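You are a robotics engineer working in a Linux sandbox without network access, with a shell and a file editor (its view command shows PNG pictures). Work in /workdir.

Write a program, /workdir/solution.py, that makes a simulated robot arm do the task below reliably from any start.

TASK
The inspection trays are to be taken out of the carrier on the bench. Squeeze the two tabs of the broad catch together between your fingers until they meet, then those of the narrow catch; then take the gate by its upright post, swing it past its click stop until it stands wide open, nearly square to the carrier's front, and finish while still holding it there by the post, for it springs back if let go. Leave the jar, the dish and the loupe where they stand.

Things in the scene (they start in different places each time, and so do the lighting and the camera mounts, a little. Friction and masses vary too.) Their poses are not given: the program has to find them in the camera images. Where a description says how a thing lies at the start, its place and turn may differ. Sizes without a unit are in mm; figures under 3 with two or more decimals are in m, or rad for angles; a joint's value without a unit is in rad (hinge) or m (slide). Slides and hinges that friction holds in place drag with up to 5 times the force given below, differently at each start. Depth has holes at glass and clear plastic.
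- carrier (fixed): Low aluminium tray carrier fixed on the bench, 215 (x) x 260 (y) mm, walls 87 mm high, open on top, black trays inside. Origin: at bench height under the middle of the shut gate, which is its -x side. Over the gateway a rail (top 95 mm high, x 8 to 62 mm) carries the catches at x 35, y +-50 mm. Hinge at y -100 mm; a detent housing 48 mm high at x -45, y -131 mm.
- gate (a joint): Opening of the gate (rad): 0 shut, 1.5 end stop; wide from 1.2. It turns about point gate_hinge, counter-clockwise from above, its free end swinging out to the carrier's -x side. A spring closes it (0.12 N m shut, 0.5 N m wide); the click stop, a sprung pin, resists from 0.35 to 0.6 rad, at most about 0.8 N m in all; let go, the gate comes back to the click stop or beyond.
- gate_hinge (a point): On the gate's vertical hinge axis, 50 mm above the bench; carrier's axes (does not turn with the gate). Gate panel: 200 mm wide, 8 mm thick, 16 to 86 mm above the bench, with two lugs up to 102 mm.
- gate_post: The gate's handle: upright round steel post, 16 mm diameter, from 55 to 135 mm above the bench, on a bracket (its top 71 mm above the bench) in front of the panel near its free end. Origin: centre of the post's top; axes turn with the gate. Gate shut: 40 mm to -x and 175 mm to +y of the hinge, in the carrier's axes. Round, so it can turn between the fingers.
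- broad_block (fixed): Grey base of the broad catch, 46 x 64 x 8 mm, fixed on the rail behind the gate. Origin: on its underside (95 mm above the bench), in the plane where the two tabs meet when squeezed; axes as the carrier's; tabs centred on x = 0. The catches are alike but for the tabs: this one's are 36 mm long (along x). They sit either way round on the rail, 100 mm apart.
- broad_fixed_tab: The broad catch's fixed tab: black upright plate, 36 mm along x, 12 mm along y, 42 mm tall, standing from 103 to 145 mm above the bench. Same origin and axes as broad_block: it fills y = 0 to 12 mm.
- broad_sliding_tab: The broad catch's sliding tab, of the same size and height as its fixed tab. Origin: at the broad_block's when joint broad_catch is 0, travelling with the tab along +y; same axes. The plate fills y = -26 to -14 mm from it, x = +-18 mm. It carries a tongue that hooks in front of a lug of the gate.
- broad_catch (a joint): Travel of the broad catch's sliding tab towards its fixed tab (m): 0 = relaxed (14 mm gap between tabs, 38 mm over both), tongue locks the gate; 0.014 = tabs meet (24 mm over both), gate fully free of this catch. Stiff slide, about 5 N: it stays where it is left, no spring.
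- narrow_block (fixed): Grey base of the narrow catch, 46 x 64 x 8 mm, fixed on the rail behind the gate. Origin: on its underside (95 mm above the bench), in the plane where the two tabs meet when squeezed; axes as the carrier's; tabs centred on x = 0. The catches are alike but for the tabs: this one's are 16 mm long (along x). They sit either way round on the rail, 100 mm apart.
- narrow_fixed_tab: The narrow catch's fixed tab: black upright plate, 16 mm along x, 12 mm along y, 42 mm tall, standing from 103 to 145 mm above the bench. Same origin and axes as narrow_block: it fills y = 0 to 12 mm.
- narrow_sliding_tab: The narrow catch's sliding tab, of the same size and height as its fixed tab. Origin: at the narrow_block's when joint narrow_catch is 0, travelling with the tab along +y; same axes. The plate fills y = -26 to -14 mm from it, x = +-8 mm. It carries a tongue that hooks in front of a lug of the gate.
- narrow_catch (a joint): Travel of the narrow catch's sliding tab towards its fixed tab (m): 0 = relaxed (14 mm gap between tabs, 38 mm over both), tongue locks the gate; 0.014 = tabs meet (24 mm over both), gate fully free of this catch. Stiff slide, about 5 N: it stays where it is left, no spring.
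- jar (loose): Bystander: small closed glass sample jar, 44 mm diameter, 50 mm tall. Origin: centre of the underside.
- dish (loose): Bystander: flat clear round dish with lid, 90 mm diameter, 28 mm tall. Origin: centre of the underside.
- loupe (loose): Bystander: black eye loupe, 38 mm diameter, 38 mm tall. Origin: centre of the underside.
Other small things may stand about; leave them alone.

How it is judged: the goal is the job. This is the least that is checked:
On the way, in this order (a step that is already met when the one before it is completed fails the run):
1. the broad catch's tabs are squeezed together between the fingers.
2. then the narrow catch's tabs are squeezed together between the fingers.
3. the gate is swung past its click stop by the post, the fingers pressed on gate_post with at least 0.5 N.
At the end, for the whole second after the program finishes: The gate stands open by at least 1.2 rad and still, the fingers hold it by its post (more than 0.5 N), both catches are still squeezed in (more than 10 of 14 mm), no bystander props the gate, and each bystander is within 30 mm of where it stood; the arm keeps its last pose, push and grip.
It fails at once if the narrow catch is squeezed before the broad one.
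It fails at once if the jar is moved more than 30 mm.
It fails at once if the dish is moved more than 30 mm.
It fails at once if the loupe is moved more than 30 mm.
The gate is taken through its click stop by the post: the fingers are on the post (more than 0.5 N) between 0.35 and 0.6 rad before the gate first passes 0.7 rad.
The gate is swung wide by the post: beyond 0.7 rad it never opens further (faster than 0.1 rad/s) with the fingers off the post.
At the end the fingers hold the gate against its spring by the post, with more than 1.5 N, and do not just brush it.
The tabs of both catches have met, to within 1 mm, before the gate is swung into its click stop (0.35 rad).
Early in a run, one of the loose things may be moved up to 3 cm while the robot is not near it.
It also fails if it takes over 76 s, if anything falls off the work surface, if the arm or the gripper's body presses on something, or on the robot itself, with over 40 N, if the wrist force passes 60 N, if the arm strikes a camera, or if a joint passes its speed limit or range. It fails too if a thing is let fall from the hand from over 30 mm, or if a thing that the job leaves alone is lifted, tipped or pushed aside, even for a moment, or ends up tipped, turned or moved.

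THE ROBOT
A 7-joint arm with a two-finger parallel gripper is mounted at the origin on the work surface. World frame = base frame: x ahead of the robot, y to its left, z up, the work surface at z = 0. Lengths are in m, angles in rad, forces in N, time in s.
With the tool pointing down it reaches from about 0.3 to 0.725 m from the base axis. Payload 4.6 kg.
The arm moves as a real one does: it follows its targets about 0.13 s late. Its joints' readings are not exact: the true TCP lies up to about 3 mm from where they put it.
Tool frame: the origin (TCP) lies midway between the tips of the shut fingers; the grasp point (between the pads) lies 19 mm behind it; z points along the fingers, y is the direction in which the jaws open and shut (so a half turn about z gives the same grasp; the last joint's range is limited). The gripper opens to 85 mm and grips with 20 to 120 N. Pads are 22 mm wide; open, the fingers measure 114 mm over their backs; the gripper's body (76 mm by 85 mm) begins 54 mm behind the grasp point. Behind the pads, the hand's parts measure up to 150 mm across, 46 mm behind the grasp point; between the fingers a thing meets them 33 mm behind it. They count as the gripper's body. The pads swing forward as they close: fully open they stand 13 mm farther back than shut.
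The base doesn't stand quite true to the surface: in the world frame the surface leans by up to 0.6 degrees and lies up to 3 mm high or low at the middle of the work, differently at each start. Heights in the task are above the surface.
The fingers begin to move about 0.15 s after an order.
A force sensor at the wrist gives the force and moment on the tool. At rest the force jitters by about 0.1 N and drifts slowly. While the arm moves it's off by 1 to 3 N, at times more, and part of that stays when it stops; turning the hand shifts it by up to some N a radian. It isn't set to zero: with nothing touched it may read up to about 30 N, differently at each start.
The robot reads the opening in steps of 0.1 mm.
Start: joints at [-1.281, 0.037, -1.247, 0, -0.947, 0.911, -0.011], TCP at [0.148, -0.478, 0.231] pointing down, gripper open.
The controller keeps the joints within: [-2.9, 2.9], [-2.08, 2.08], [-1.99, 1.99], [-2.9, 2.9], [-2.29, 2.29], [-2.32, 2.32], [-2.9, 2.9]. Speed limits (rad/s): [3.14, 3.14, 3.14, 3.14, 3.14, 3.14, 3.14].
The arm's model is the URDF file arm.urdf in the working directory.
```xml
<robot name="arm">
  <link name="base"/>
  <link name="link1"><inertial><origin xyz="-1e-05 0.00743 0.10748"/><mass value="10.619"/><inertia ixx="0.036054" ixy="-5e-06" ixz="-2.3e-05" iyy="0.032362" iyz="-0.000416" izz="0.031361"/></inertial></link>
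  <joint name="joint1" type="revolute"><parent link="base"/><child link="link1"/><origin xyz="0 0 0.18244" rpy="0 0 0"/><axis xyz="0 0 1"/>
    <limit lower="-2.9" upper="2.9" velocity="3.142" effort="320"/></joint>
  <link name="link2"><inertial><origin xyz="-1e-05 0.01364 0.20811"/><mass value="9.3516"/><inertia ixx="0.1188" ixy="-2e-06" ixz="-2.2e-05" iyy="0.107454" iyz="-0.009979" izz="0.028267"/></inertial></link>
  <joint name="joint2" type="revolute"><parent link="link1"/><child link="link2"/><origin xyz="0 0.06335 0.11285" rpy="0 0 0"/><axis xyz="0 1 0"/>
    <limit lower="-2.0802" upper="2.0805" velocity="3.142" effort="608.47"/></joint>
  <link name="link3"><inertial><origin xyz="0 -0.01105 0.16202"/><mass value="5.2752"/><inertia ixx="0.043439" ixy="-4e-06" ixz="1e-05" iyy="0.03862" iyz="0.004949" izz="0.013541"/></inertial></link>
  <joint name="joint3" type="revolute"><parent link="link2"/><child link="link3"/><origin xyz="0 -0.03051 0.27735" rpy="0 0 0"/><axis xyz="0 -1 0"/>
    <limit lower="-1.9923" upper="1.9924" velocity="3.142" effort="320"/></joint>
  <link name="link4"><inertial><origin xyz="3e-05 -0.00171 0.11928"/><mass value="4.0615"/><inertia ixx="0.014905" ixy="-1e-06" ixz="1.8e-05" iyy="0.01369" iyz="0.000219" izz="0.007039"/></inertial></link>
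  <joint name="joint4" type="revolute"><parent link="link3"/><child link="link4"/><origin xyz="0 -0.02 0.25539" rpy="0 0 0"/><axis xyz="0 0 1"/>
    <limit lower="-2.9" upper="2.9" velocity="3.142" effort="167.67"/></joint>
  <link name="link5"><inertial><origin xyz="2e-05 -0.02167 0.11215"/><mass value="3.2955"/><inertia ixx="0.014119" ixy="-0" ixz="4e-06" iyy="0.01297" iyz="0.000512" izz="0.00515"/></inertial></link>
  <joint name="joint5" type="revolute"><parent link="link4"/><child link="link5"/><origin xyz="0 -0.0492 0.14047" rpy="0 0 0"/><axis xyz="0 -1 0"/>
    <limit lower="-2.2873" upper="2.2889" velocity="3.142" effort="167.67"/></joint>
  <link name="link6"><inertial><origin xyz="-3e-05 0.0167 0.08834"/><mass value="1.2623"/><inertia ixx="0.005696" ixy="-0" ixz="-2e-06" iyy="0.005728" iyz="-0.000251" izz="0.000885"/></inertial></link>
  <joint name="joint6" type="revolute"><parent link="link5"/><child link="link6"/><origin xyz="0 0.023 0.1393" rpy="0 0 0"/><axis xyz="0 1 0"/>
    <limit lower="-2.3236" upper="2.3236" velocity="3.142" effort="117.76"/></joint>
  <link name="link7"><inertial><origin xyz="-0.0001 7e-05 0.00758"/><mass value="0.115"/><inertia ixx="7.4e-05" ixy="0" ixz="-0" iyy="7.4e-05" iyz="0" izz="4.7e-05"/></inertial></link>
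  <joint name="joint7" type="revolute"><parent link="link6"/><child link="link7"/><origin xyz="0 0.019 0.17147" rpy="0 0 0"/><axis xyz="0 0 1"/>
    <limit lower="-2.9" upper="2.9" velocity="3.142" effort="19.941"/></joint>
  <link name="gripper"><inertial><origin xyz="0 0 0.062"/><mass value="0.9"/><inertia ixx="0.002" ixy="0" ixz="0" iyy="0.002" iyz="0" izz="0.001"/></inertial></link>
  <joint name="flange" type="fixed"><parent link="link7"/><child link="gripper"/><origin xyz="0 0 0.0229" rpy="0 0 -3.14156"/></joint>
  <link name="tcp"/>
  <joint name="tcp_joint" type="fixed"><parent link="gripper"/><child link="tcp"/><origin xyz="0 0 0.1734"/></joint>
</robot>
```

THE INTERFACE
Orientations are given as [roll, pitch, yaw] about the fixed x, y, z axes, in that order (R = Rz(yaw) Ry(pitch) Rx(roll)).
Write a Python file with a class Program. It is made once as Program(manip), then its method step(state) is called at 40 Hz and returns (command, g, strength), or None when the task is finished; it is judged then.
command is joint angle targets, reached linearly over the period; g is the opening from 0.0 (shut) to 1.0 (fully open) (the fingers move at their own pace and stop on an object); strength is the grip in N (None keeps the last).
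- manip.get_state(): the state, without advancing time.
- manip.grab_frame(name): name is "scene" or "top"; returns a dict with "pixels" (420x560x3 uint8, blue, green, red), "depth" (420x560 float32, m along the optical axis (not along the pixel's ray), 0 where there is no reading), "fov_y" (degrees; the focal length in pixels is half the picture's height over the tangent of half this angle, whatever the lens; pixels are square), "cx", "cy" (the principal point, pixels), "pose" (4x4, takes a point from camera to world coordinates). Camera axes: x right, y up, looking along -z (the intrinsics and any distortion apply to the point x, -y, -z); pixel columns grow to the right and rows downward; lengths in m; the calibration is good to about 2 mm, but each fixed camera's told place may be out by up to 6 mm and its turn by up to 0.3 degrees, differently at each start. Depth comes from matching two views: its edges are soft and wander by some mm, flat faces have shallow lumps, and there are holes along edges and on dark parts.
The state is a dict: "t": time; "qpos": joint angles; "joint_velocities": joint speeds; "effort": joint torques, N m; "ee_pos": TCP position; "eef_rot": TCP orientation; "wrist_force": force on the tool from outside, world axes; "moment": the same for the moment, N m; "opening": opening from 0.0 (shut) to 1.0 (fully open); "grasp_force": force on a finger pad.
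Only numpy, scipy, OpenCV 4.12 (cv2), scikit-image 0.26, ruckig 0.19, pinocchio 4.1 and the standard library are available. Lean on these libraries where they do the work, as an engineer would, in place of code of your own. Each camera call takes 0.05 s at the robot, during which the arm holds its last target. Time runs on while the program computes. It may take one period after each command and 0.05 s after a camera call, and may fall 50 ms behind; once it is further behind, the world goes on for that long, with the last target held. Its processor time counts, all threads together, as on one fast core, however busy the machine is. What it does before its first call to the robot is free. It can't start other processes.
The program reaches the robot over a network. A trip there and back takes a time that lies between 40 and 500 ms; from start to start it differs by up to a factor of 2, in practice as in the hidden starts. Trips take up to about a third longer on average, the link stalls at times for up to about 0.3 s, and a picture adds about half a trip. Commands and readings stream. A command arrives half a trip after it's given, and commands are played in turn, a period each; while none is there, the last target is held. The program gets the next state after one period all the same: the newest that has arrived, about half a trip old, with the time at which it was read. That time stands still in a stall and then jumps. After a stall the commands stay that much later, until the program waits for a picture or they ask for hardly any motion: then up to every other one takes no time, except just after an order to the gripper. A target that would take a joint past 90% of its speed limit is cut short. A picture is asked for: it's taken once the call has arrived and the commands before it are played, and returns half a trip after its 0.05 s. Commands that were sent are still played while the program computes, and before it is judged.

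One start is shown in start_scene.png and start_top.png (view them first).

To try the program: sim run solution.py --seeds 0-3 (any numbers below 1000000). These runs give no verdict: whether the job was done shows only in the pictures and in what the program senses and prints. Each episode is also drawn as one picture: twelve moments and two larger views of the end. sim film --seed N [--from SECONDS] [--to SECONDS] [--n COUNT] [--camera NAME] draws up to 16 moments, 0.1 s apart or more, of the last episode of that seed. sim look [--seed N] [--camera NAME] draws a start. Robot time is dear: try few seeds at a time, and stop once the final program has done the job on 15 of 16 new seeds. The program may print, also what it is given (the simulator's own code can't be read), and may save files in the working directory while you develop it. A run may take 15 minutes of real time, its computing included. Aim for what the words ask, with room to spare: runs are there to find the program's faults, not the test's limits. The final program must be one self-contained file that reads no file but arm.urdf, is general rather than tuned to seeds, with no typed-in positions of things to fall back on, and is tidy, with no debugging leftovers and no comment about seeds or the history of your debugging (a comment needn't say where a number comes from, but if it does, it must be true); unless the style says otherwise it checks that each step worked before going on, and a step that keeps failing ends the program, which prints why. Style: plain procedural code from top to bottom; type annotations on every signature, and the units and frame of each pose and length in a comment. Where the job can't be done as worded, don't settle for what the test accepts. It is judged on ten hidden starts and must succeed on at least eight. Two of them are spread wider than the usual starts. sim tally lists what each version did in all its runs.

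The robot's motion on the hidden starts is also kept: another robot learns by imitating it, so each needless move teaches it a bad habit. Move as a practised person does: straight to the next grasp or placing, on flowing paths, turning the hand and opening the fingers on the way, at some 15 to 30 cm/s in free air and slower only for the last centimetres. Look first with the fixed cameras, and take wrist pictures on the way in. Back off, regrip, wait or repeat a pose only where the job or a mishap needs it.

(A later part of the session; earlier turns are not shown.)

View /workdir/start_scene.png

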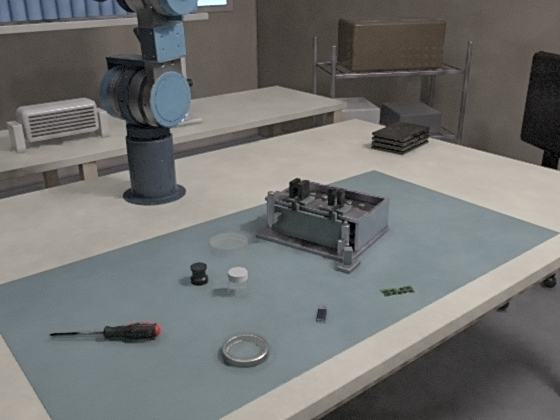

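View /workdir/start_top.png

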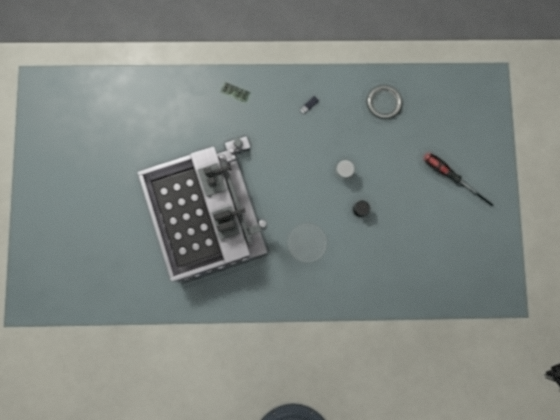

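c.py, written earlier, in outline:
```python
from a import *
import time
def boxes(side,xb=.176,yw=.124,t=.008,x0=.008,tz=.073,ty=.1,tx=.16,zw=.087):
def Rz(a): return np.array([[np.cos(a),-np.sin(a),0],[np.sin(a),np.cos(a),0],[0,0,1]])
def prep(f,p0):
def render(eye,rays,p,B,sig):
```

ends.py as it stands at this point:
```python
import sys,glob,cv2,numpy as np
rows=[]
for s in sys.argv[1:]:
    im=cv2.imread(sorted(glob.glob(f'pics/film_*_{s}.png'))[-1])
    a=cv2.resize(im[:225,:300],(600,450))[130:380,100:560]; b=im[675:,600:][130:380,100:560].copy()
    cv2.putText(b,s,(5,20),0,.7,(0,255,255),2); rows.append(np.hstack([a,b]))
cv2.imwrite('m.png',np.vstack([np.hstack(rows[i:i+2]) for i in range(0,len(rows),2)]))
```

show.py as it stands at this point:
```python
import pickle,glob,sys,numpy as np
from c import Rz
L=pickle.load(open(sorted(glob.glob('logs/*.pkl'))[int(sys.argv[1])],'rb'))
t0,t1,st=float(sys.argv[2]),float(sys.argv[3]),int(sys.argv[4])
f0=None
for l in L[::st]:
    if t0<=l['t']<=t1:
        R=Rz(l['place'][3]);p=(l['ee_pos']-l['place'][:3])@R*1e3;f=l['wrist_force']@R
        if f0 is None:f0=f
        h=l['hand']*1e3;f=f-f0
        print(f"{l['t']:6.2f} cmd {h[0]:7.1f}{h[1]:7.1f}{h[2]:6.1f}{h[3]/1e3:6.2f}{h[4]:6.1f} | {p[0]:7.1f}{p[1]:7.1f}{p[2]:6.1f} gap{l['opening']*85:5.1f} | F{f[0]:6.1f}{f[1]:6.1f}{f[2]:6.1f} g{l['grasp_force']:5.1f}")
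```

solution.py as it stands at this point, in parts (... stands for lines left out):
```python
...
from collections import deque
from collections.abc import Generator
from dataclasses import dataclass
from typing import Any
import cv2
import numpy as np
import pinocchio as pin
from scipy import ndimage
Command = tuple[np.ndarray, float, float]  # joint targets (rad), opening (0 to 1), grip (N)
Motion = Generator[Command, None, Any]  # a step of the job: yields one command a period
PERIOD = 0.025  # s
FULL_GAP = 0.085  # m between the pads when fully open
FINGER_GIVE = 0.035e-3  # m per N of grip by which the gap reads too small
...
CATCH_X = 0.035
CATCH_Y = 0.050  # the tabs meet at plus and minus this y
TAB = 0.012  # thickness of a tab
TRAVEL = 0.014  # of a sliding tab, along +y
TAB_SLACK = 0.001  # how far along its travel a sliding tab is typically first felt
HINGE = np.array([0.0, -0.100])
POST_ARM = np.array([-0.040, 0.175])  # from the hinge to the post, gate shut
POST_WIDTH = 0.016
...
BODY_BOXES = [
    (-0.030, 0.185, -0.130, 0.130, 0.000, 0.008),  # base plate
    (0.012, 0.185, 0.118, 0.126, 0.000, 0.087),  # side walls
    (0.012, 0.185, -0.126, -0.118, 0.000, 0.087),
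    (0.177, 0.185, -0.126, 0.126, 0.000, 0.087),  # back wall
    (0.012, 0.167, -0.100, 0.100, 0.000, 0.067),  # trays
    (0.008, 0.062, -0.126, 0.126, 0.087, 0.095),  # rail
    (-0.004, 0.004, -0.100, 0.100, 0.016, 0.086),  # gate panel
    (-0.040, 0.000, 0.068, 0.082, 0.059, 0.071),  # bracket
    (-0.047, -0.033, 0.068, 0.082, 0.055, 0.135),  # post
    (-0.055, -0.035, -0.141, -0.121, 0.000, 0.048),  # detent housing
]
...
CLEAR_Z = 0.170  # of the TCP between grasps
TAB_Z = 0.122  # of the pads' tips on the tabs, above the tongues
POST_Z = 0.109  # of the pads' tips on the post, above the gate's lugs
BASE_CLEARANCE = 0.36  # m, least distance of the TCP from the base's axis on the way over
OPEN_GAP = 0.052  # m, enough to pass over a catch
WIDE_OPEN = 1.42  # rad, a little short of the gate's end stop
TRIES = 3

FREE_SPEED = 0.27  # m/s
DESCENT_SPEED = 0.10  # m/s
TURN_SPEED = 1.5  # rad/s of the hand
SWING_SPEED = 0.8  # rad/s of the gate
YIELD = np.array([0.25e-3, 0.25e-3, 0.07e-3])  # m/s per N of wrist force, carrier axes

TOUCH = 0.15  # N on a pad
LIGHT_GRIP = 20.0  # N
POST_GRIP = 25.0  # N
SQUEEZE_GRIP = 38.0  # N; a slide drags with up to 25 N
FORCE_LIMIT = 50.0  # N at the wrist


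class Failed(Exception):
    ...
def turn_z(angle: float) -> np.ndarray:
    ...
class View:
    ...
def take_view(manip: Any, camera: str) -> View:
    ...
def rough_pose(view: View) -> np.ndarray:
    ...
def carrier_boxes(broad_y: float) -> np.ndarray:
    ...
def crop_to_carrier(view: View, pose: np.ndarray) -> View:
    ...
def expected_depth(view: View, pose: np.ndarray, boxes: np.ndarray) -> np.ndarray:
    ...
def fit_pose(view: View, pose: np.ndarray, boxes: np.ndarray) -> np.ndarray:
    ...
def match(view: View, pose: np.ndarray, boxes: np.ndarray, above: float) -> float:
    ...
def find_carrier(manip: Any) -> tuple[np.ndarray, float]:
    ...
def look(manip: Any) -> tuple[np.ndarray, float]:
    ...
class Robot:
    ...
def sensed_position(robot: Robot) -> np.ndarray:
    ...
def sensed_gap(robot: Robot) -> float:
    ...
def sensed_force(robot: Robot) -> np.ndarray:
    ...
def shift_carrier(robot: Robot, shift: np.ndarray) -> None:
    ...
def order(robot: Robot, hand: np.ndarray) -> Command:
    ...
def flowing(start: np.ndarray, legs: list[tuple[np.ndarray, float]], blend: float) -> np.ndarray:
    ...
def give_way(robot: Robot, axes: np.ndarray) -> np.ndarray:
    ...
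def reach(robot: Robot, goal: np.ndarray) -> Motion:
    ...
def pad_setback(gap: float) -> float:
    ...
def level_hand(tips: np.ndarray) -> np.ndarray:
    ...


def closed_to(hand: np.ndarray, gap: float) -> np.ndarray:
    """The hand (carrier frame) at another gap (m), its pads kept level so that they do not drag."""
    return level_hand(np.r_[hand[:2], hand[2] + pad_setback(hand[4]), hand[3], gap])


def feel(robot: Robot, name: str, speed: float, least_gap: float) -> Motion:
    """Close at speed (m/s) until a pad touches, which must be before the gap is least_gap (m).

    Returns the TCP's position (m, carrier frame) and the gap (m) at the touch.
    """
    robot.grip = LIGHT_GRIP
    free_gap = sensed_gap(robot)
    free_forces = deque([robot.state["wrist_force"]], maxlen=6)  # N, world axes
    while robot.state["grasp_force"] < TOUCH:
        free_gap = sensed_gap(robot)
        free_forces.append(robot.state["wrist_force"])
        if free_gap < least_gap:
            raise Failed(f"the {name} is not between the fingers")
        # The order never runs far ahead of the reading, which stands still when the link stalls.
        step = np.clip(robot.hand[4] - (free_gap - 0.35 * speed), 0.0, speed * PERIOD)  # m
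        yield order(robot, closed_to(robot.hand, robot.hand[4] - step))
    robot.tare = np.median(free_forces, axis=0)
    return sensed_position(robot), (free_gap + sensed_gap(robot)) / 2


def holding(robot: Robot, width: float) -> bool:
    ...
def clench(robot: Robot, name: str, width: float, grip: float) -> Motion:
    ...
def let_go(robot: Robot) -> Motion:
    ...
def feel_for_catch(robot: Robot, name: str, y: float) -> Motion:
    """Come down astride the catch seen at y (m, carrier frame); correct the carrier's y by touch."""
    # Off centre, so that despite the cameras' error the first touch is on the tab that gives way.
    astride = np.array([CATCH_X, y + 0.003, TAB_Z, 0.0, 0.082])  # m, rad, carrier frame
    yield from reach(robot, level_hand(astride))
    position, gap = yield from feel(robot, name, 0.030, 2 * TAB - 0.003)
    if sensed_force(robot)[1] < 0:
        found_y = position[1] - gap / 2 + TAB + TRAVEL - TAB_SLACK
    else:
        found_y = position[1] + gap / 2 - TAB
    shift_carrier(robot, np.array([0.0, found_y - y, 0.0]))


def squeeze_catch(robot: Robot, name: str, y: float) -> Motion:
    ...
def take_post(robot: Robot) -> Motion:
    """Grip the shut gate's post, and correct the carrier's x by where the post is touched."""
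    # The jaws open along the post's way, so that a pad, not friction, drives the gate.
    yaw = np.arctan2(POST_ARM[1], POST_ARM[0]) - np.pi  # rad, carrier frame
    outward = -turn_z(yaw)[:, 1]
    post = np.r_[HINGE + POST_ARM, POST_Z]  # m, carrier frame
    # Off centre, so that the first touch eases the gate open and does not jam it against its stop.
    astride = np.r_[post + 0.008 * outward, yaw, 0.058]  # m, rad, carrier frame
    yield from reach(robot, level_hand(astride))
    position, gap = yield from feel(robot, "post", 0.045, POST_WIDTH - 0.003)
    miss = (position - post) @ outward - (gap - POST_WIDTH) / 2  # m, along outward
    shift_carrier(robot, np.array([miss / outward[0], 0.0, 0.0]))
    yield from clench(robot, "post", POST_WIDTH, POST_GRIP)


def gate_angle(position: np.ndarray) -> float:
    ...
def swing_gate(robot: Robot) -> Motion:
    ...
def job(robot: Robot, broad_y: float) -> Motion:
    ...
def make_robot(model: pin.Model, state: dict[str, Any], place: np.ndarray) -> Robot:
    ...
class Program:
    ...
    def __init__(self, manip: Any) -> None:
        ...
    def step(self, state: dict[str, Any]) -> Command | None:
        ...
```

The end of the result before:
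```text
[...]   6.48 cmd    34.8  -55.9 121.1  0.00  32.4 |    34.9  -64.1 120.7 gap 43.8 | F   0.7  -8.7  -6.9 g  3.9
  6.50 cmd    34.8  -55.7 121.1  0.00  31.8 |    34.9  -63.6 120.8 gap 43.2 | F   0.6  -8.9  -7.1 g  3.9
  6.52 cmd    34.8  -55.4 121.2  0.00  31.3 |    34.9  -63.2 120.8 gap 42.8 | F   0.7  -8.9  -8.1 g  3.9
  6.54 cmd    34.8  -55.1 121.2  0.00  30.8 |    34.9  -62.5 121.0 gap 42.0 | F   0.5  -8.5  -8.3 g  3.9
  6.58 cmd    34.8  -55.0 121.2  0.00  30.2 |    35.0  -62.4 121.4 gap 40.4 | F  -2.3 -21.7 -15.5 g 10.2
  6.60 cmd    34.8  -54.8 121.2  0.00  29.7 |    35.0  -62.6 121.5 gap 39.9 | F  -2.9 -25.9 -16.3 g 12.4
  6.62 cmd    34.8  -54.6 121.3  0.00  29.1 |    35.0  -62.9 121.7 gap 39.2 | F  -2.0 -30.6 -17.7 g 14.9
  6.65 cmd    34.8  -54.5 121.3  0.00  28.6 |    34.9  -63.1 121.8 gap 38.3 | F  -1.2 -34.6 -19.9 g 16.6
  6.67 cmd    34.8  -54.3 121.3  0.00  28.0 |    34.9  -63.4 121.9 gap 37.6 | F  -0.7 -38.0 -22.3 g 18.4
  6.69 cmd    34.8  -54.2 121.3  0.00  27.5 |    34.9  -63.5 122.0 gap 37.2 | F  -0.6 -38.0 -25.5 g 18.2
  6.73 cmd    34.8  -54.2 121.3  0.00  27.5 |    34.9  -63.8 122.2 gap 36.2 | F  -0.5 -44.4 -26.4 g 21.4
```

```bash
cd /workdir; python - <<'E'
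s=open('solution.py').read()
s=s.replace("TOUCH = 0.15  # N on a pad\n","TAB_TOUCH = 1.3  # N of grasp force: firm enough for the wrist force to tell which tab it is\nPOST_TOUCH = 0.15  # N of grasp force: the shut gate hardly resists\n")
s=s.replace('''def feel(robot: Robot, name: str, speed: float, least_gap: float) -> Motion:
    """Close at speed (m/s) until a pad touches, which must be before the gap is least_gap (m).
''','''def feel(robot: Robot, name: str, width: float, speed: float, touch: float) -> Motion:
    """Close at speed (m/s) on something at least width (m) thick until it is felt with touch (N).
''')
s=s.replace('["grasp_force"] < TOUCH','["grasp_force"] < touch').replace("free_gap < least_gap","free_gap < width - 0.003")
s=s.replace("feel(robot, name, 0.030, 2 * TAB - 0.003)","feel(robot, name, 2 * TAB, 0.030, TAB_TOUCH)").replace('feel(robot, "post", 0.045, POST_WIDTH - 0.003)','feel(robot, "post", POST_WIDTH, 0.045, POST_TOUCH)')
s=s.replace('''    if sensed_force(robot)[1] < 0:
        found_y = position[1] - gap / 2 + TAB + TRAVEL - TAB_SLACK
    else:
        found_y = position[1] + gap / 2 - TAB
''','''    # The fixed tab pushes the hand towards +y, the sliding tab towards -y.
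    if sensed_force(robot)[1] > TAB_TOUCH:
        found_y = position[1] + gap / 2 - TAB  # m, carrier frame
    else:
        found_y = position[1] - gap / 2 + TAB + TRAVEL - TAB_SLACK
''')
open('solution.py','w').write(s)
E
cat solution.py log.txt > dev.py; sim run dev.py --seeds 110,106,109 | grep -v drawn; python - <<'E'
import pickle,glob,numpy as np
from c import Rz
for k,n in zip((-3,-2,-1),sorted(glob.glob('logs/*.pkl'))[-3:]):
    L=pickle.load(open(n,'rb')); F=np.array([l['wrist_force'] for l in L]); m=np.linalg.norm(F-F[0],axis=1); i=m.argmax(); print(n,L[i]['t'],m[i])
    import os; os.system(f"python show.py {k} {L[i]['t']-.9} {L[i]['t']+.5} 3")
E
```

```text
seed 110: ran (18.96 s, 0.21 s of it while the program computed)
  peaks (forces smoothed over 0.04 s; joint_speed as a share of its limit): {'wrist_N': 15.6, 'joint_speed': 0.42}
  printed:
    Done: both catches squeezed, the gate held by its post at 1.42 rad.
    /workdir/logs/1799222166.071.pkl
seed 106: ran (18.96 s, 0.17 s of it while the program computed)
  peaks (forces smoothed over 0.04 s; joint_speed as a share of its limit): {'wrist_N': 31.65, 'joint_speed': 0.41}
  printed:
    Done: both catches squeezed, the gate held by its post at 1.42 rad.
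    /workdir/logs/1799222164.794.pkl
seed 109: ran (19.29 s, 0.23 s of it while the program computed)
  peaks (forces smoothed over 0.04 s; joint_speed as a share of its limit): {'wrist_N': 32.09, 'joint_speed': 0.42}
  printed:
    Done: both catches squeezed, the gate held by its post at 1.42 rad.
    /workdir/logs/1799222151.521.pkl
3 run
  5.99 cmd    34.9  -47.0 119.3  0.00  47.3 |    35.1  -47.4 119.0 gap 51.4 | F   0.0   0.0   0.0 g  4.6
  6.07 cmd    34.9  -48.4 119.7  0.00  44.7 |    35.1  -47.4 119.0 gap 51.4 | F   0.1   0.9  -1.2 g  4.2
  6.13 cmd    34.8  -50.1 120.2  0.00  41.7 |    35.1  -47.5 119.1 gap 50.4 | F  -0.6  -0.2   1.1 g  4.7
  6.22 cmd    34.7  -51.8 120.5  0.00  38.7 |    35.1  -47.7 119.5 gap 48.0 | F  -0.8   0.2   1.7 g  4.6
  6.29 cmd    34.7  -53.4 120.9  0.00  35.7 |    35.1  -47.7 119.6 gap 47.9 | F  -0.2   0.4  -3.3 g  4.6
  6.37 cmd    34.6  -55.1 121.1  0.00  32.8 |    35.1  -47.7 119.7 gap 47.7 | F  -0.2   1.1  -5.3 g  4.2
  6.43 cmd    34.5  -55.6 121.3  0.00  30.9 |    35.2  -48.5 120.0 gap 46.5 | F   0.4   0.3  -0.0 g  4.3
  6.52 cmd    34.5  -55.1 121.3  0.00  30.0 |    35.2  -50.2 120.7 gap 43.2 | F   1.7   3.9   1.1 g  2.6
  6.59 cmd    34.5  -54.6 121.4  0.00  29.0 |    35.3  -51.7 121.3 gap 40.1 | F   2.2   5.0   3.6 g  2.1
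  6.66 cmd    34.5  -54.1 121.5  0.00  28.1 |    35.2  -53.1 121.6 gap 37.5 | F   2.7   5.0   7.5 g  2.3
  6.74 cmd    34.5  -53.5 121.6  0.00  27.2 |    35.1  -54.3 121.9 gap 34.4 | F   7.5  23.6  18.6 g 16.8
  6.82 cmd    34.5  -52.6 121.7  0.00  26.3 |    35.1  -53.0 122.0 gap 32.0 | F   4.7  29.8  23.2 g 19.4
  6.88 cmd    34.6  -51.5 121.9  0.00  25.3 |    35.1  -52.5 122.1 gap 30.9 | F   5.6  32.8  29.5 g 21.0
  6.97 cmd    34.7  -50.6 122.1  0.00  24.4 |    35.1  -51.9 122.2 gap 29.9 | F   7.5  30.4  20.6 g 19.8
  7.04 cmd    34.8  -49.9 122.2  0.00  24.0 |    35.1  -51.5 122.2 gap 28.9 | F   8.8  29.9  20.0 g 19.6
  7.10 cmd    34.9  -49.5 122.3  0.00  23.0 |    35.1  -51.1 122.3 gap 28.2 | F   8.2  27.0  17.3 g 18.1
  7.19 cmd    35.0  -49.2 122.3  0.00  20.0 |    35.1  -50.5 122.4 gap 27.1 | F   7.8  25.0  15.0 g 16.9
  7.27 cmd    35.0  -49.0 122.4  0.00  17.0 |    35.1  -50.0 122.5 gap 26.1 | F   6.4  21.0  11.7 g 15.0
  7.34 cmd    35.1  -48.8 122.4  0.00  16.0 |    35.1  -49.5 122.6 gap 25.1 | F   5.3  18.2   9.2 g 13.6
  5.92 cmd    35.0  -48.5 120.0  0.00  43.2 |    35.0  -48.0 118.9 gap 51.9 | F   0.0   0.0   0.0 g  6.0
  5.99 cmd    35.0  -50.2 120.3  0.00  40.2 |    35.0  -48.2 119.1 gap 50.5 | F   0.1  -0.2  -2.4 g  6.0
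  6.07 cmd    34.9  -51.9 120.7  0.00  37.2 |    35.0  -48.3 119.2 gap 50.1 | F  -0.2   0.0  -2.2 g  6.0
  6.14 cmd    34.9  -53.6 121.0  0.00  34.2 |    35.0  -48.5 119.5 gap 48.4 | F  -0.3  -0.1  -3.1 g  6.0
  6.22 cmd    34.9  -55.2 121.2  0.00  31.4 |    35.1  -48.7 119.8 gap 46.3 | F  -0.4  -0.2  -1.0 g  6.0
  6.28 cmd    34.8  -55.4 121.3  0.00  30.0 |    35.1  -48.8 120.1 gap 45.3 | F  -0.1  -0.1  -8.4 g  5.9
  6.36 cmd    34.8  -55.1 121.3  0.00  29.2 |    35.1  -49.2 120.2 gap 44.6 | F  -0.4   0.2  -4.6 g  5.7
  6.43 cmd    34.8  -54.7 121.3  0.00  28.3 |    35.1  -50.6 120.7 gap 42.0 | F  -0.8   2.3  -0.7 g  4.9
  6.51 cmd    34.7  -54.3 121.4  0.00  27.5 |    35.2  -52.2 121.3 gap 39.0 | F  -1.3   3.9   1.5 g  4.1
  6.58 cmd    34.7  -53.9 121.4  0.00  26.7 |    35.2  -53.7 121.7 gap 35.9 | F  -0.8   5.0   3.6 g  3.5
  6.67 cmd    34.7  -53.3 121.5  0.00  25.8 |    35.3  -53.8 122.0 gap 33.0 | F  -0.6  24.3  17.2 g 17.7
  6.74 cmd    34.7  -52.3 121.7  0.00  25.0 |    35.2  -52.8 122.1 gap 31.0 | F   1.8  32.4  21.5 g 22.2
  6.82 cmd    34.7  -51.4 121.8  0.00  24.2 |    35.2  -52.4 122.2 gap 30.0 | F   3.0  35.1  28.9 g 23.6
  6.89 cmd    34.7  -50.8 121.9  0.00  24.0 |    35.2  -51.9 122.3 gap 29.2 | F   3.7  34.9  21.3 g 23.4
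  6.97 cmd    34.8  -50.4 122.0  0.00  22.0 |    35.2  -51.5 122.3 gap 28.3 | F   4.7  33.6  20.0 g 22.8
  7.03 cmd    34.9  -50.0 122.1  0.00  19.0 |    35.2  -51.1 122.4 gap 27.6 | F   5.5  33.6  20.1 g 22.8
  7.12 cmd    34.9  -49.7 122.2  0.00  16.0 |    35.2  -50.6 122.5 gap 26.7 | F   5.3  30.8  17.7 g 21.4
  7.19 cmd    35.0  -49.4 122.3  0.00  16.0 |    35.2  -50.2 122.5 gap 25.8 | F   5.5  27.9  14.1 g 19.8
  7.27 cmd    35.1  -49.1 122.3  0.00  16.0 |    35.2  -49.7 122.6 gap 25.0 | F   5.9  25.2  11.5 g 18.5
  5.95 cmd    35.0  -46.5 119.4  0.00  46.9 |    35.1  -46.8 118.0 gap 55.9 | F   0.0   0.0   0.0 g  3.8
  6.02 cmd    34.9  -47.6 119.7  0.00  45.0 |    35.1  -47.1 118.4 gap 54.0 | F  -0.4   0.4  -0.4 g  3.8
  6.10 cmd    34.9  -49.2 120.1  0.00  42.0 |    35.1  -47.2 118.8 gap 51.4 | F  -0.5   0.5   1.8 g  3.8
  6.17 cmd    34.9  -50.9 120.5  0.00  39.0 |    35.1  -47.2 119.1 gap 50.1 | F  -0.5   0.4  -0.1 g  3.8
  6.26 cmd    34.8  -52.5 120.8  0.00  36.0 |    35.1  -47.3 119.4 gap 48.0 | F  -1.1   0.7   1.1 g  3.8
  6.33 cmd    34.8  -54.2 121.1  0.00  33.0 |    35.1  -47.4 119.8 gap 47.0 | F  -0.2   0.7  -3.4 g  3.7
  6.40 cmd    34.7  -55.1 121.3  0.00  30.7 |    35.1  -47.7 120.0 gap 46.3 | F  -0.5   0.8  -0.5 g  3.7
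  6.48 cmd    34.7  -54.8 121.4  0.00  29.7 |    35.3  -49.3 120.7 gap 43.4 | F  -0.2   2.0   1.6 g  2.7
  6.54 cmd    34.7  -54.3 121.4  0.00  28.9 |    35.3  -50.5 121.1 gap 41.3 | F   0.4   5.5   1.7 g  1.3
  6.62 cmd    34.6  -53.8 121.5  0.00  28.0 |    35.3  -52.2 121.5 gap 37.8 | F   0.8   3.7   4.7 g  2.4
  6.69 cmd    34.6  -53.3 121.6  0.00  27.2 |    35.3  -53.6 121.8 gap 35.2 | F   2.2   7.1   5.0 g  0.4
  6.78 cmd    34.7  -52.8 121.7  0.00  26.3 |    35.2  -54.9 122.0 gap 31.7 | F   5.8  16.4  14.9 g 11.3
  6.85 cmd    34.8  -52.1 121.8  0.00  25.5 |    35.2  -54.3 122.1 gap 30.5 | F   4.9  17.7  19.3 g 12.3
  6.92 cmd    34.8  -51.4 121.9  0.00  24.6 |    35.2  -53.8 122.2 gap 29.6 | F   7.5  17.0  13.8 g 12.0
  7.00 cmd    35.0  -50.8 122.0  0.00  24.0 |    35.2  -53.4 122.3 gap 28.8 | F   8.5  15.8  11.9 g 11.4
  7.08 cmd    35.1  -50.7 122.0  0.00  24.0 |    35.2  -52.9 122.3 gap 27.9 | F   9.4  15.4  11.5 g 11.3
  7.15 cmd    35.2  -50.5 122.0  0.00  21.0 |    35.2  -52.5 122.4 gap 27.1 | F   8.5  14.3  10.6 g 10.7
  7.22 cmd    35.3  -50.5 122.1  0.00  18.0 |    35.2  -52.0 122.4 gap 26.1 | F   7.3  12.3   8.9 g  9.7
  7.30 cmd    35.4  -50.4 122.1  0.00  16.0 |    35.2  -51.6 122.5 gap 25.3 | F   5.9  10.4   7.3 g  8.8
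logs/1799222151.521.pkl 6.8583 34.46023130845474
logs/1799222164.794.pkl 6.8167 34.40743277690427
logs/1799222166.071.pkl 6.85 20.691729209954143
```

```bash
cd /workdir; sed -i '/^TAB_SLACK/d; s/ - TAB_SLACK//' solution.py; for r in 200-203 204-207; do sim run solution.py --seeds $r | grep -v -e drawn -e printed | sed 's/(forces.*limit)//'; done
```

```text
seed 200: ran (18.62 s, 0.22 s of it while the program computed)
  peaks : {'wrist_N': 16.33, 'joint_speed': 0.45}
    Done: both catches squeezed, the gate held by its post at 1.42 rad.
seed 201: ran (18.9 s, 0.2 s of it while the program computed)
  peaks : {'wrist_N': 16.79, 'joint_speed': 0.43}
    Done: both catches squeezed, the gate held by its post at 1.42 rad.
seed 202: ran (18.4 s, 0.16 s of it while the program computed)
  peaks : {'wrist_N': 21.6, 'joint_speed': 0.41}
    Done: both catches squeezed, the gate held by its post at 1.42 rad.
seed 203: ran (19.79 s, 0.17 s of it while the program computed)
  peaks : {'wrist_N': 16.31, 'joint_speed': 0.42}
    Done: both catches squeezed, the gate held by its post at 1.42 rad.
4 run
seed 204: ran (20.07 s, 0.23 s of it while the program computed)
  peaks : {'wrist_N': 14.93, 'joint_speed': 0.43}
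    Done: both catches squeezed, the gate held by its post at 1.42 rad.
seed 205: ran (19.56 s, 0.19 s of it while the program computed)
  peaks : {'wrist_N': 16.06, 'joint_speed': 0.43}
    Done: both catches squeezed, the gate held by its post at 1.42 rad.
seed 206: ran (18.51 s, 0.17 s of it while the program computed)
  peaks : {'wrist_N': 17.68, 'joint_speed': 0.43}
    Done: both catches squeezed, the gate held by its post at 1.42 rad.
seed 207: ran (18.02 s, 0.18 s of it while the program computed)
  peaks : {'wrist_N': 21.12, 'joint_speed': 0.42}
    Done: both catches squeezed, the gate held by its post at 1.42 rad.
4 run
```

```bash
cd /workdir; for r in 208-211 212-215; do sim run solution.py --seeds $r | grep -v -e drawn -e printed | sed 's/(forces.*limit)//'; done; sim tally | tail -3; python ends.py $(seq 200 215); sed -n 1,80p solution.py; grep -n "print" solution.py
```

View /workdir/m.png

```text
seed 208: ran (18.62 s, 0.22 s of it while the program computed)
  peaks : {'wrist_N': 15.13, 'joint_speed': 0.45}
    Done: both catches squeezed, the gate held by its post at 1.41 rad.
seed 209: ran (19.77 s, 0.19 s of it while the program computed)
  peaks : {'wrist_N': 16.97, 'joint_speed': 0.48}
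    Done: both catches squeezed, the gate held by its post at 1.42 rad.
seed 210: ran (19.6 s, 0.19 s of it while the program computed)
  peaks : {'wrist_N': 18.51, 'joint_speed': 0.44}
    Done: both catches squeezed, the gate held by its post at 1.42 rad.
seed 211: ran (18.76 s, 0.16 s of it while the program computed)
  peaks : {'wrist_N': 22.02, 'joint_speed': 0.41}
    Done: both catches squeezed, the gate held by its post at 1.42 rad.
4 run
seed 212: ran (17.96 s, 0.24 s of it while the program computed)
  peaks : {'wrist_N': 17.18, 'joint_speed': 0.44}
    Done: both catches squeezed, the gate held by its post at 1.42 rad.
seed 213: ran (19.02 s, 0.17 s of it while the program computed)
  peaks : {'wrist_N': 16.34, 'joint_speed': 0.43}
    Done: both catches squeezed, the gate held by its post at 1.42 rad.
seed 214: ran (18.28 s, 0.19 s of it while the program computed)
  peaks : {'wrist_N': 18.32, 'joint_speed': 0.43}
    Done: both catches squeezed, the gate held by its post at 1.42 rad.
seed 215: ran (19.17 s, 0.23 s of it while the program computed)
  peaks : {'wrist_N': 15.77, 'joint_speed': 0.42}
    Done: both catches squeezed, the gate held by its post at 1.42 rad.
4 run
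version 6, dev.py: 1 runs, on seeds 110; peak wrist force 60 N, highest fall 0 mm, largest shift of a thing to be left alone 0 mm
version 7, dev.py: 3 runs, on seeds 106,109-110; peak wrist force 32 N, highest fall 0 mm, largest shift of a thing to be left alone 0 mm
version 8, solution.py as it stands: 16 runs, on seeds 200-215; peak wrist force 22 N, highest fall 0 mm, largest shift of a thing to be left alone 0 mm
"""Squeeze the carrier's two catches, then swing its gate wide open by the post and hold it.

Units are m, rad, N and s throughout. Frames:
  world    the robot's base frame.
  carrier  origin on the bench under the middle of the shut gate; x into the carrier, z up.
A "place" is the carrier's [x, y, z, yaw] in the world frame.
A "hand" is [x, y, z, yaw, gap] in the carrier frame: the TCP with the tool pointing down,
the turn of the tool (at 0 the jaws open along y) and the gap between the pads.
"""
from collections import deque
from collections.abc import Generator
from dataclasses import dataclass
from typing import Any

import cv2
import numpy as np
import pinocchio as pin
from scipy import ndimage

Command = tuple[np.ndarray, float, float]  # joint targets (rad), opening (0 to 1), grip (N)
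Motion = Generator[Command, None, Any]  # a step of the job: yields one command a period

PERIOD = 0.025  # s
FULL_GAP = 0.085  # m between the pads when fully open
FINGER_GIVE = 0.035e-3  # m per N of grip by which the gap reads too small

# The carrier (m, carrier frame).
CATCH_X = 0.035
CATCH_Y = 0.050  # the tabs meet at plus and minus this y
TAB = 0.012  # thickness of a tab
TRAVEL = 0.014  # of a sliding tab, along +y
HINGE = np.array([0.0, -0.100])
POST_ARM = np.array([-0.040, 0.175])  # from the hinge to the post, gate shut
POST_WIDTH = 0.016
# Its parts as boxes: x from, x to, y from, y to, z from, z to.
BODY_BOXES = [
    (-0.030, 0.185, -0.130, 0.130, 0.000, 0.008),  # base plate
    (0.012, 0.185, 0.118, 0.126, 0.000, 0.087),  # side walls
    (0.012, 0.185, -0.126, -0.118, 0.000, 0.087),
    (0.177, 0.185, -0.126, 0.126, 0.000, 0.087),  # back wall
    (0.012, 0.167, -0.100, 0.100, 0.000, 0.067),  # trays
    (0.008, 0.062, -0.126, 0.126, 0.087, 0.095),  # rail
    (-0.004, 0.004, -0.100, 0.100, 0.016, 0.086),  # gate panel
    (-0.040, 0.000, 0.068, 0.082, 0.059, 0.071),  # bracket
    (-0.047, -0.033, 0.068, 0.082, 0.055, 0.135),  # post
    (-0.055, -0.035, -0.141, -0.121, 0.000, 0.048),  # detent housing
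]

# Heights (m above the bench).
CLEAR_Z = 0.170  # of the TCP between grasps
TAB_Z = 0.122  # of the pads' tips on the tabs, above the tongues
POST_Z = 0.109  # of the pads' tips on the post, above the gate's lugs

BASE_CLEARANCE = 0.36  # m, least distance of the TCP from the base's axis on the way over
OPEN_GAP = 0.052  # m, enough to pass over a catch
WIDE_OPEN = 1.42  # rad, a little short of the gate's end stop
TRIES = 3

FREE_SPEED = 0.27  # m/s
DESCENT_SPEED = 0.10  # m/s
TURN_SPEED = 1.5  # rad/s of the hand
SWING_SPEED = 0.8  # rad/s of the gate
YIELD = np.array([0.25e-3, 0.25e-3, 0.07e-3])  # m/s per N of wrist force, carrier axes

TAB_TOUCH = 1.3  # N of grasp force: firm enough for the wrist force to tell which tab it is
POST_TOUCH = 0.15  # N of grasp force: the shut gate hardly resists
LIGHT_GRIP = 20.0  # N
POST_GRIP = 25.0  # N
SQUEEZE_GRIP = 38.0  # N; a slide drags with up to 25 N
FORCE_LIMIT = 50.0  # N at the wrist


class Failed(Exception):
    """The job cannot go on."""


def turn_z(angle: float) -> np.ndarray:
    """Rotation matrix about z."""
    return pin.rpy.rpyToMatrix(0.0, 0.0, float(angle))

231:            print(f"Looking again: {reason}")
390:        print(f"On the {name} the fingers stand {1000 * sensed_gap(robot):.1f} mm apart, "
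485:    print(f"Done: both catches squeezed, the gate held by its post at {angle:.2f} rad.")
535:            print(f"Stopped: {reason}.")
```

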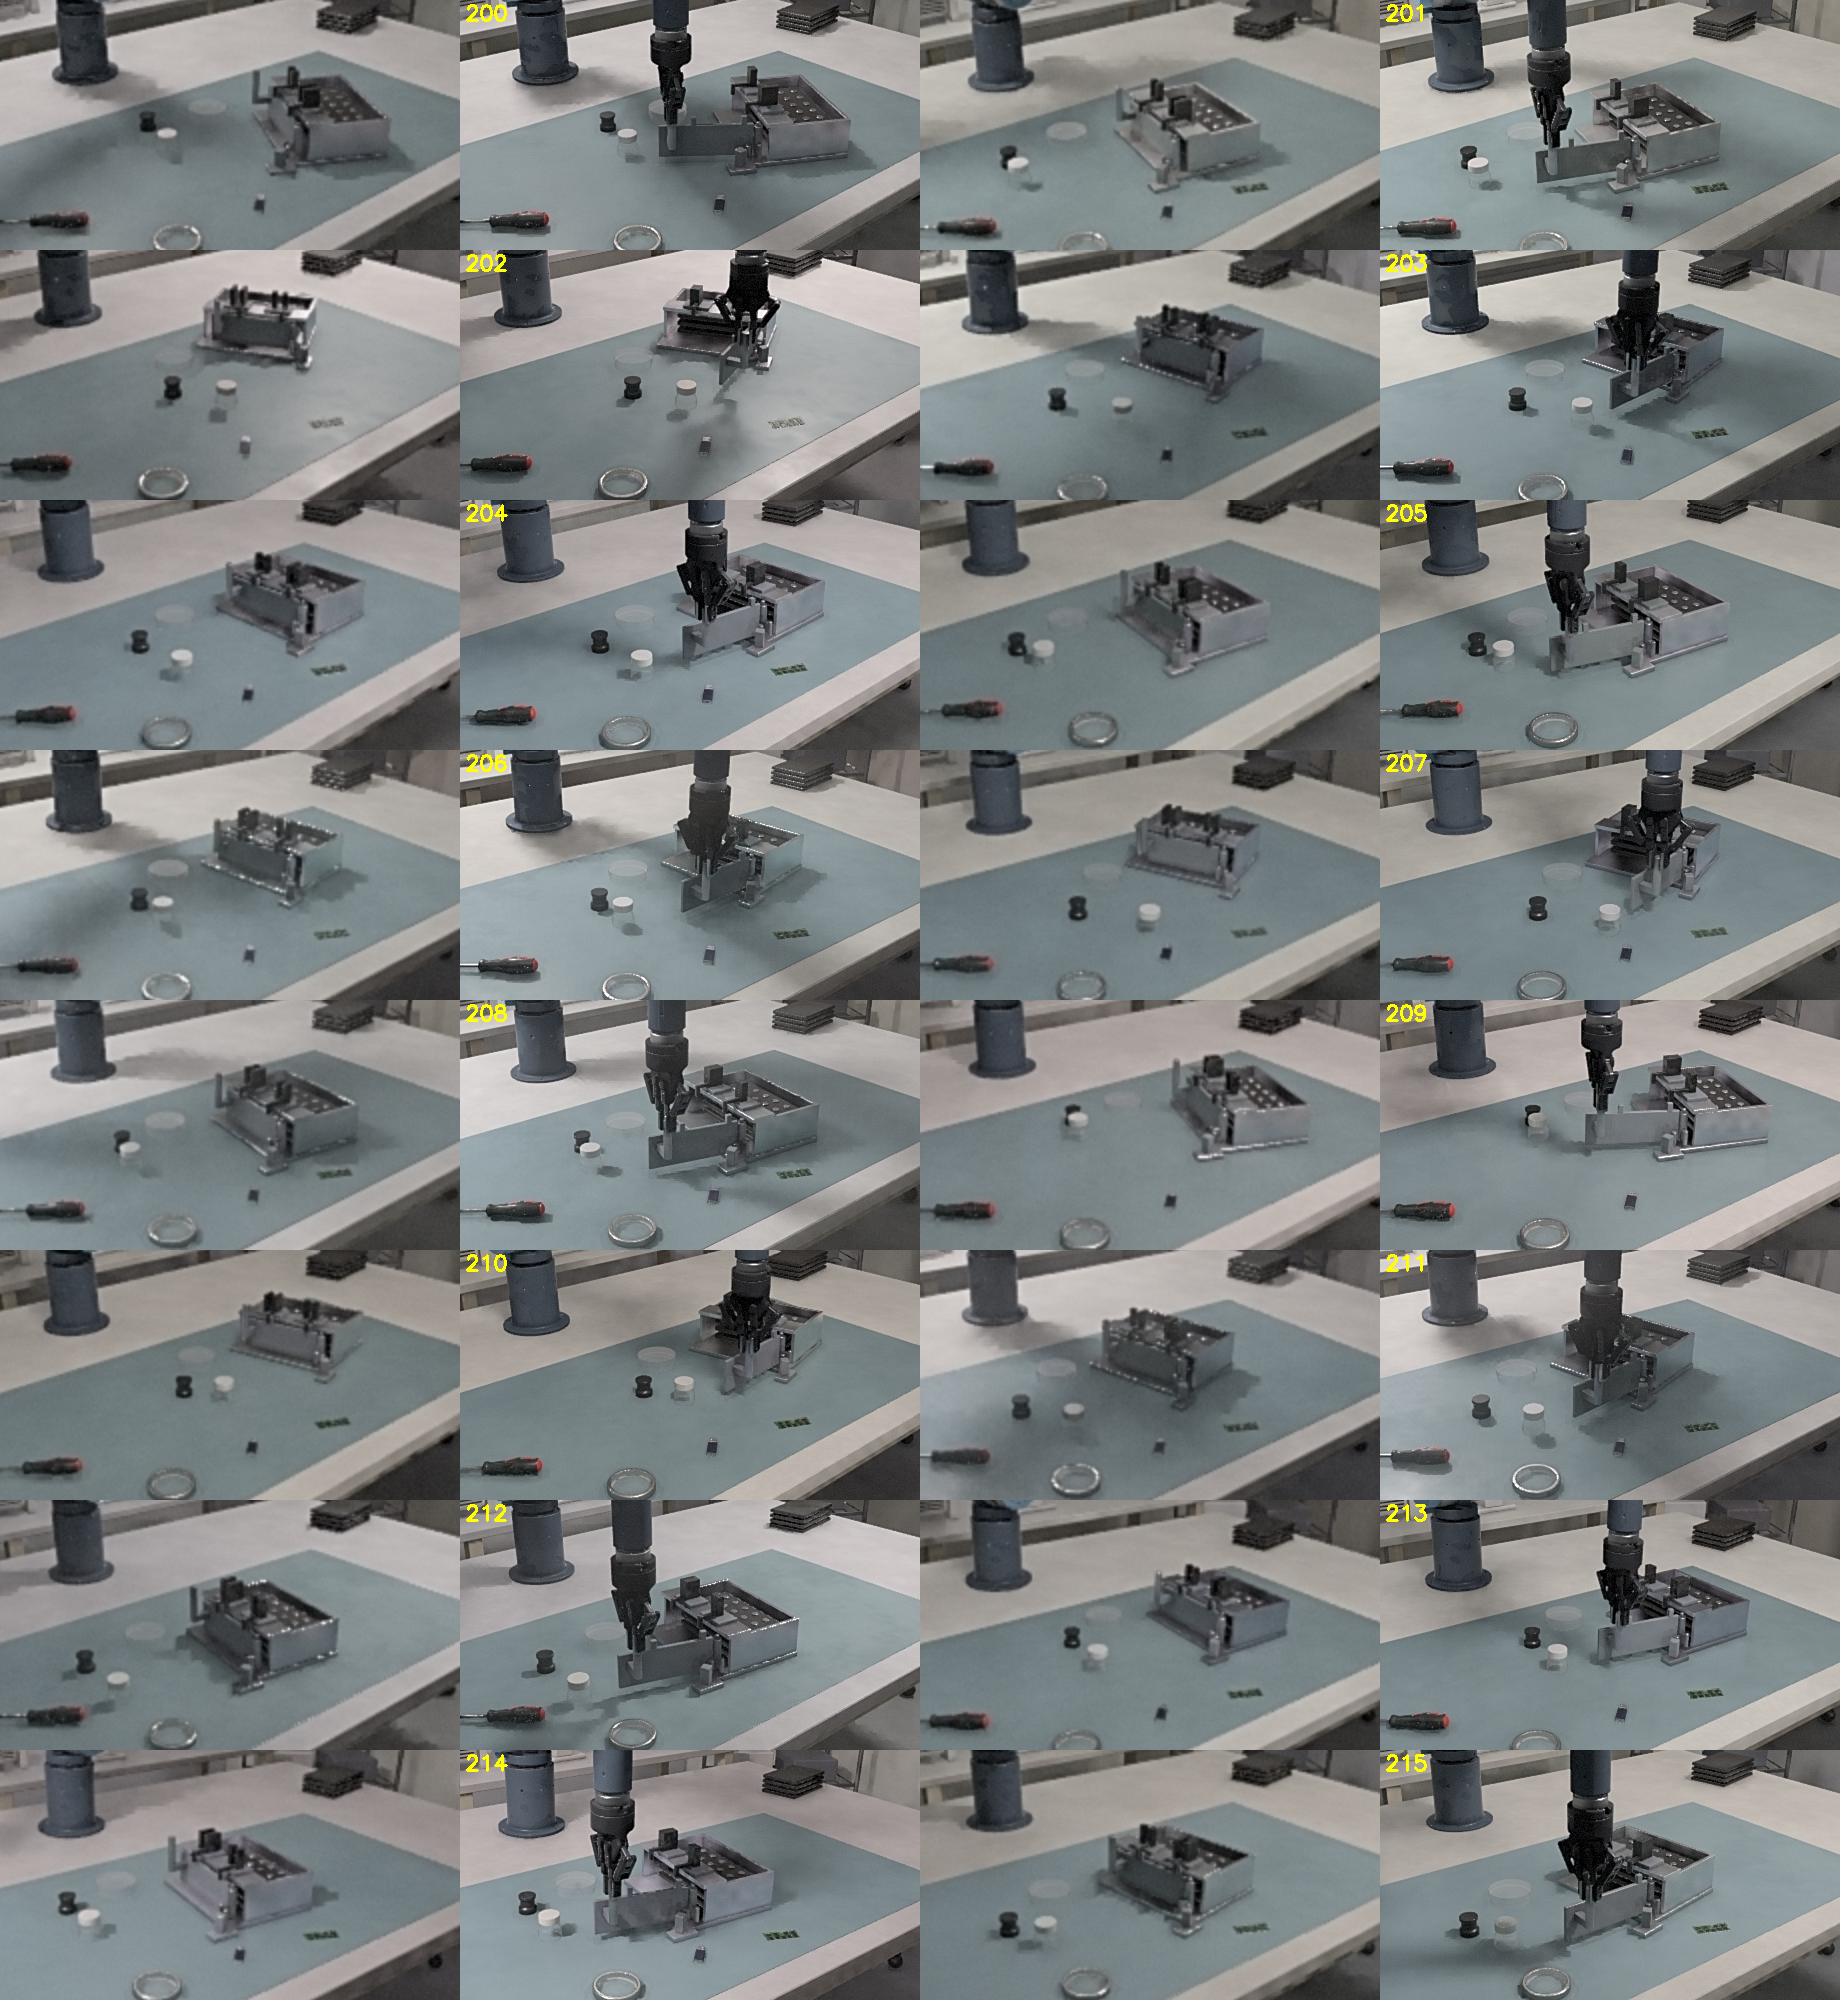

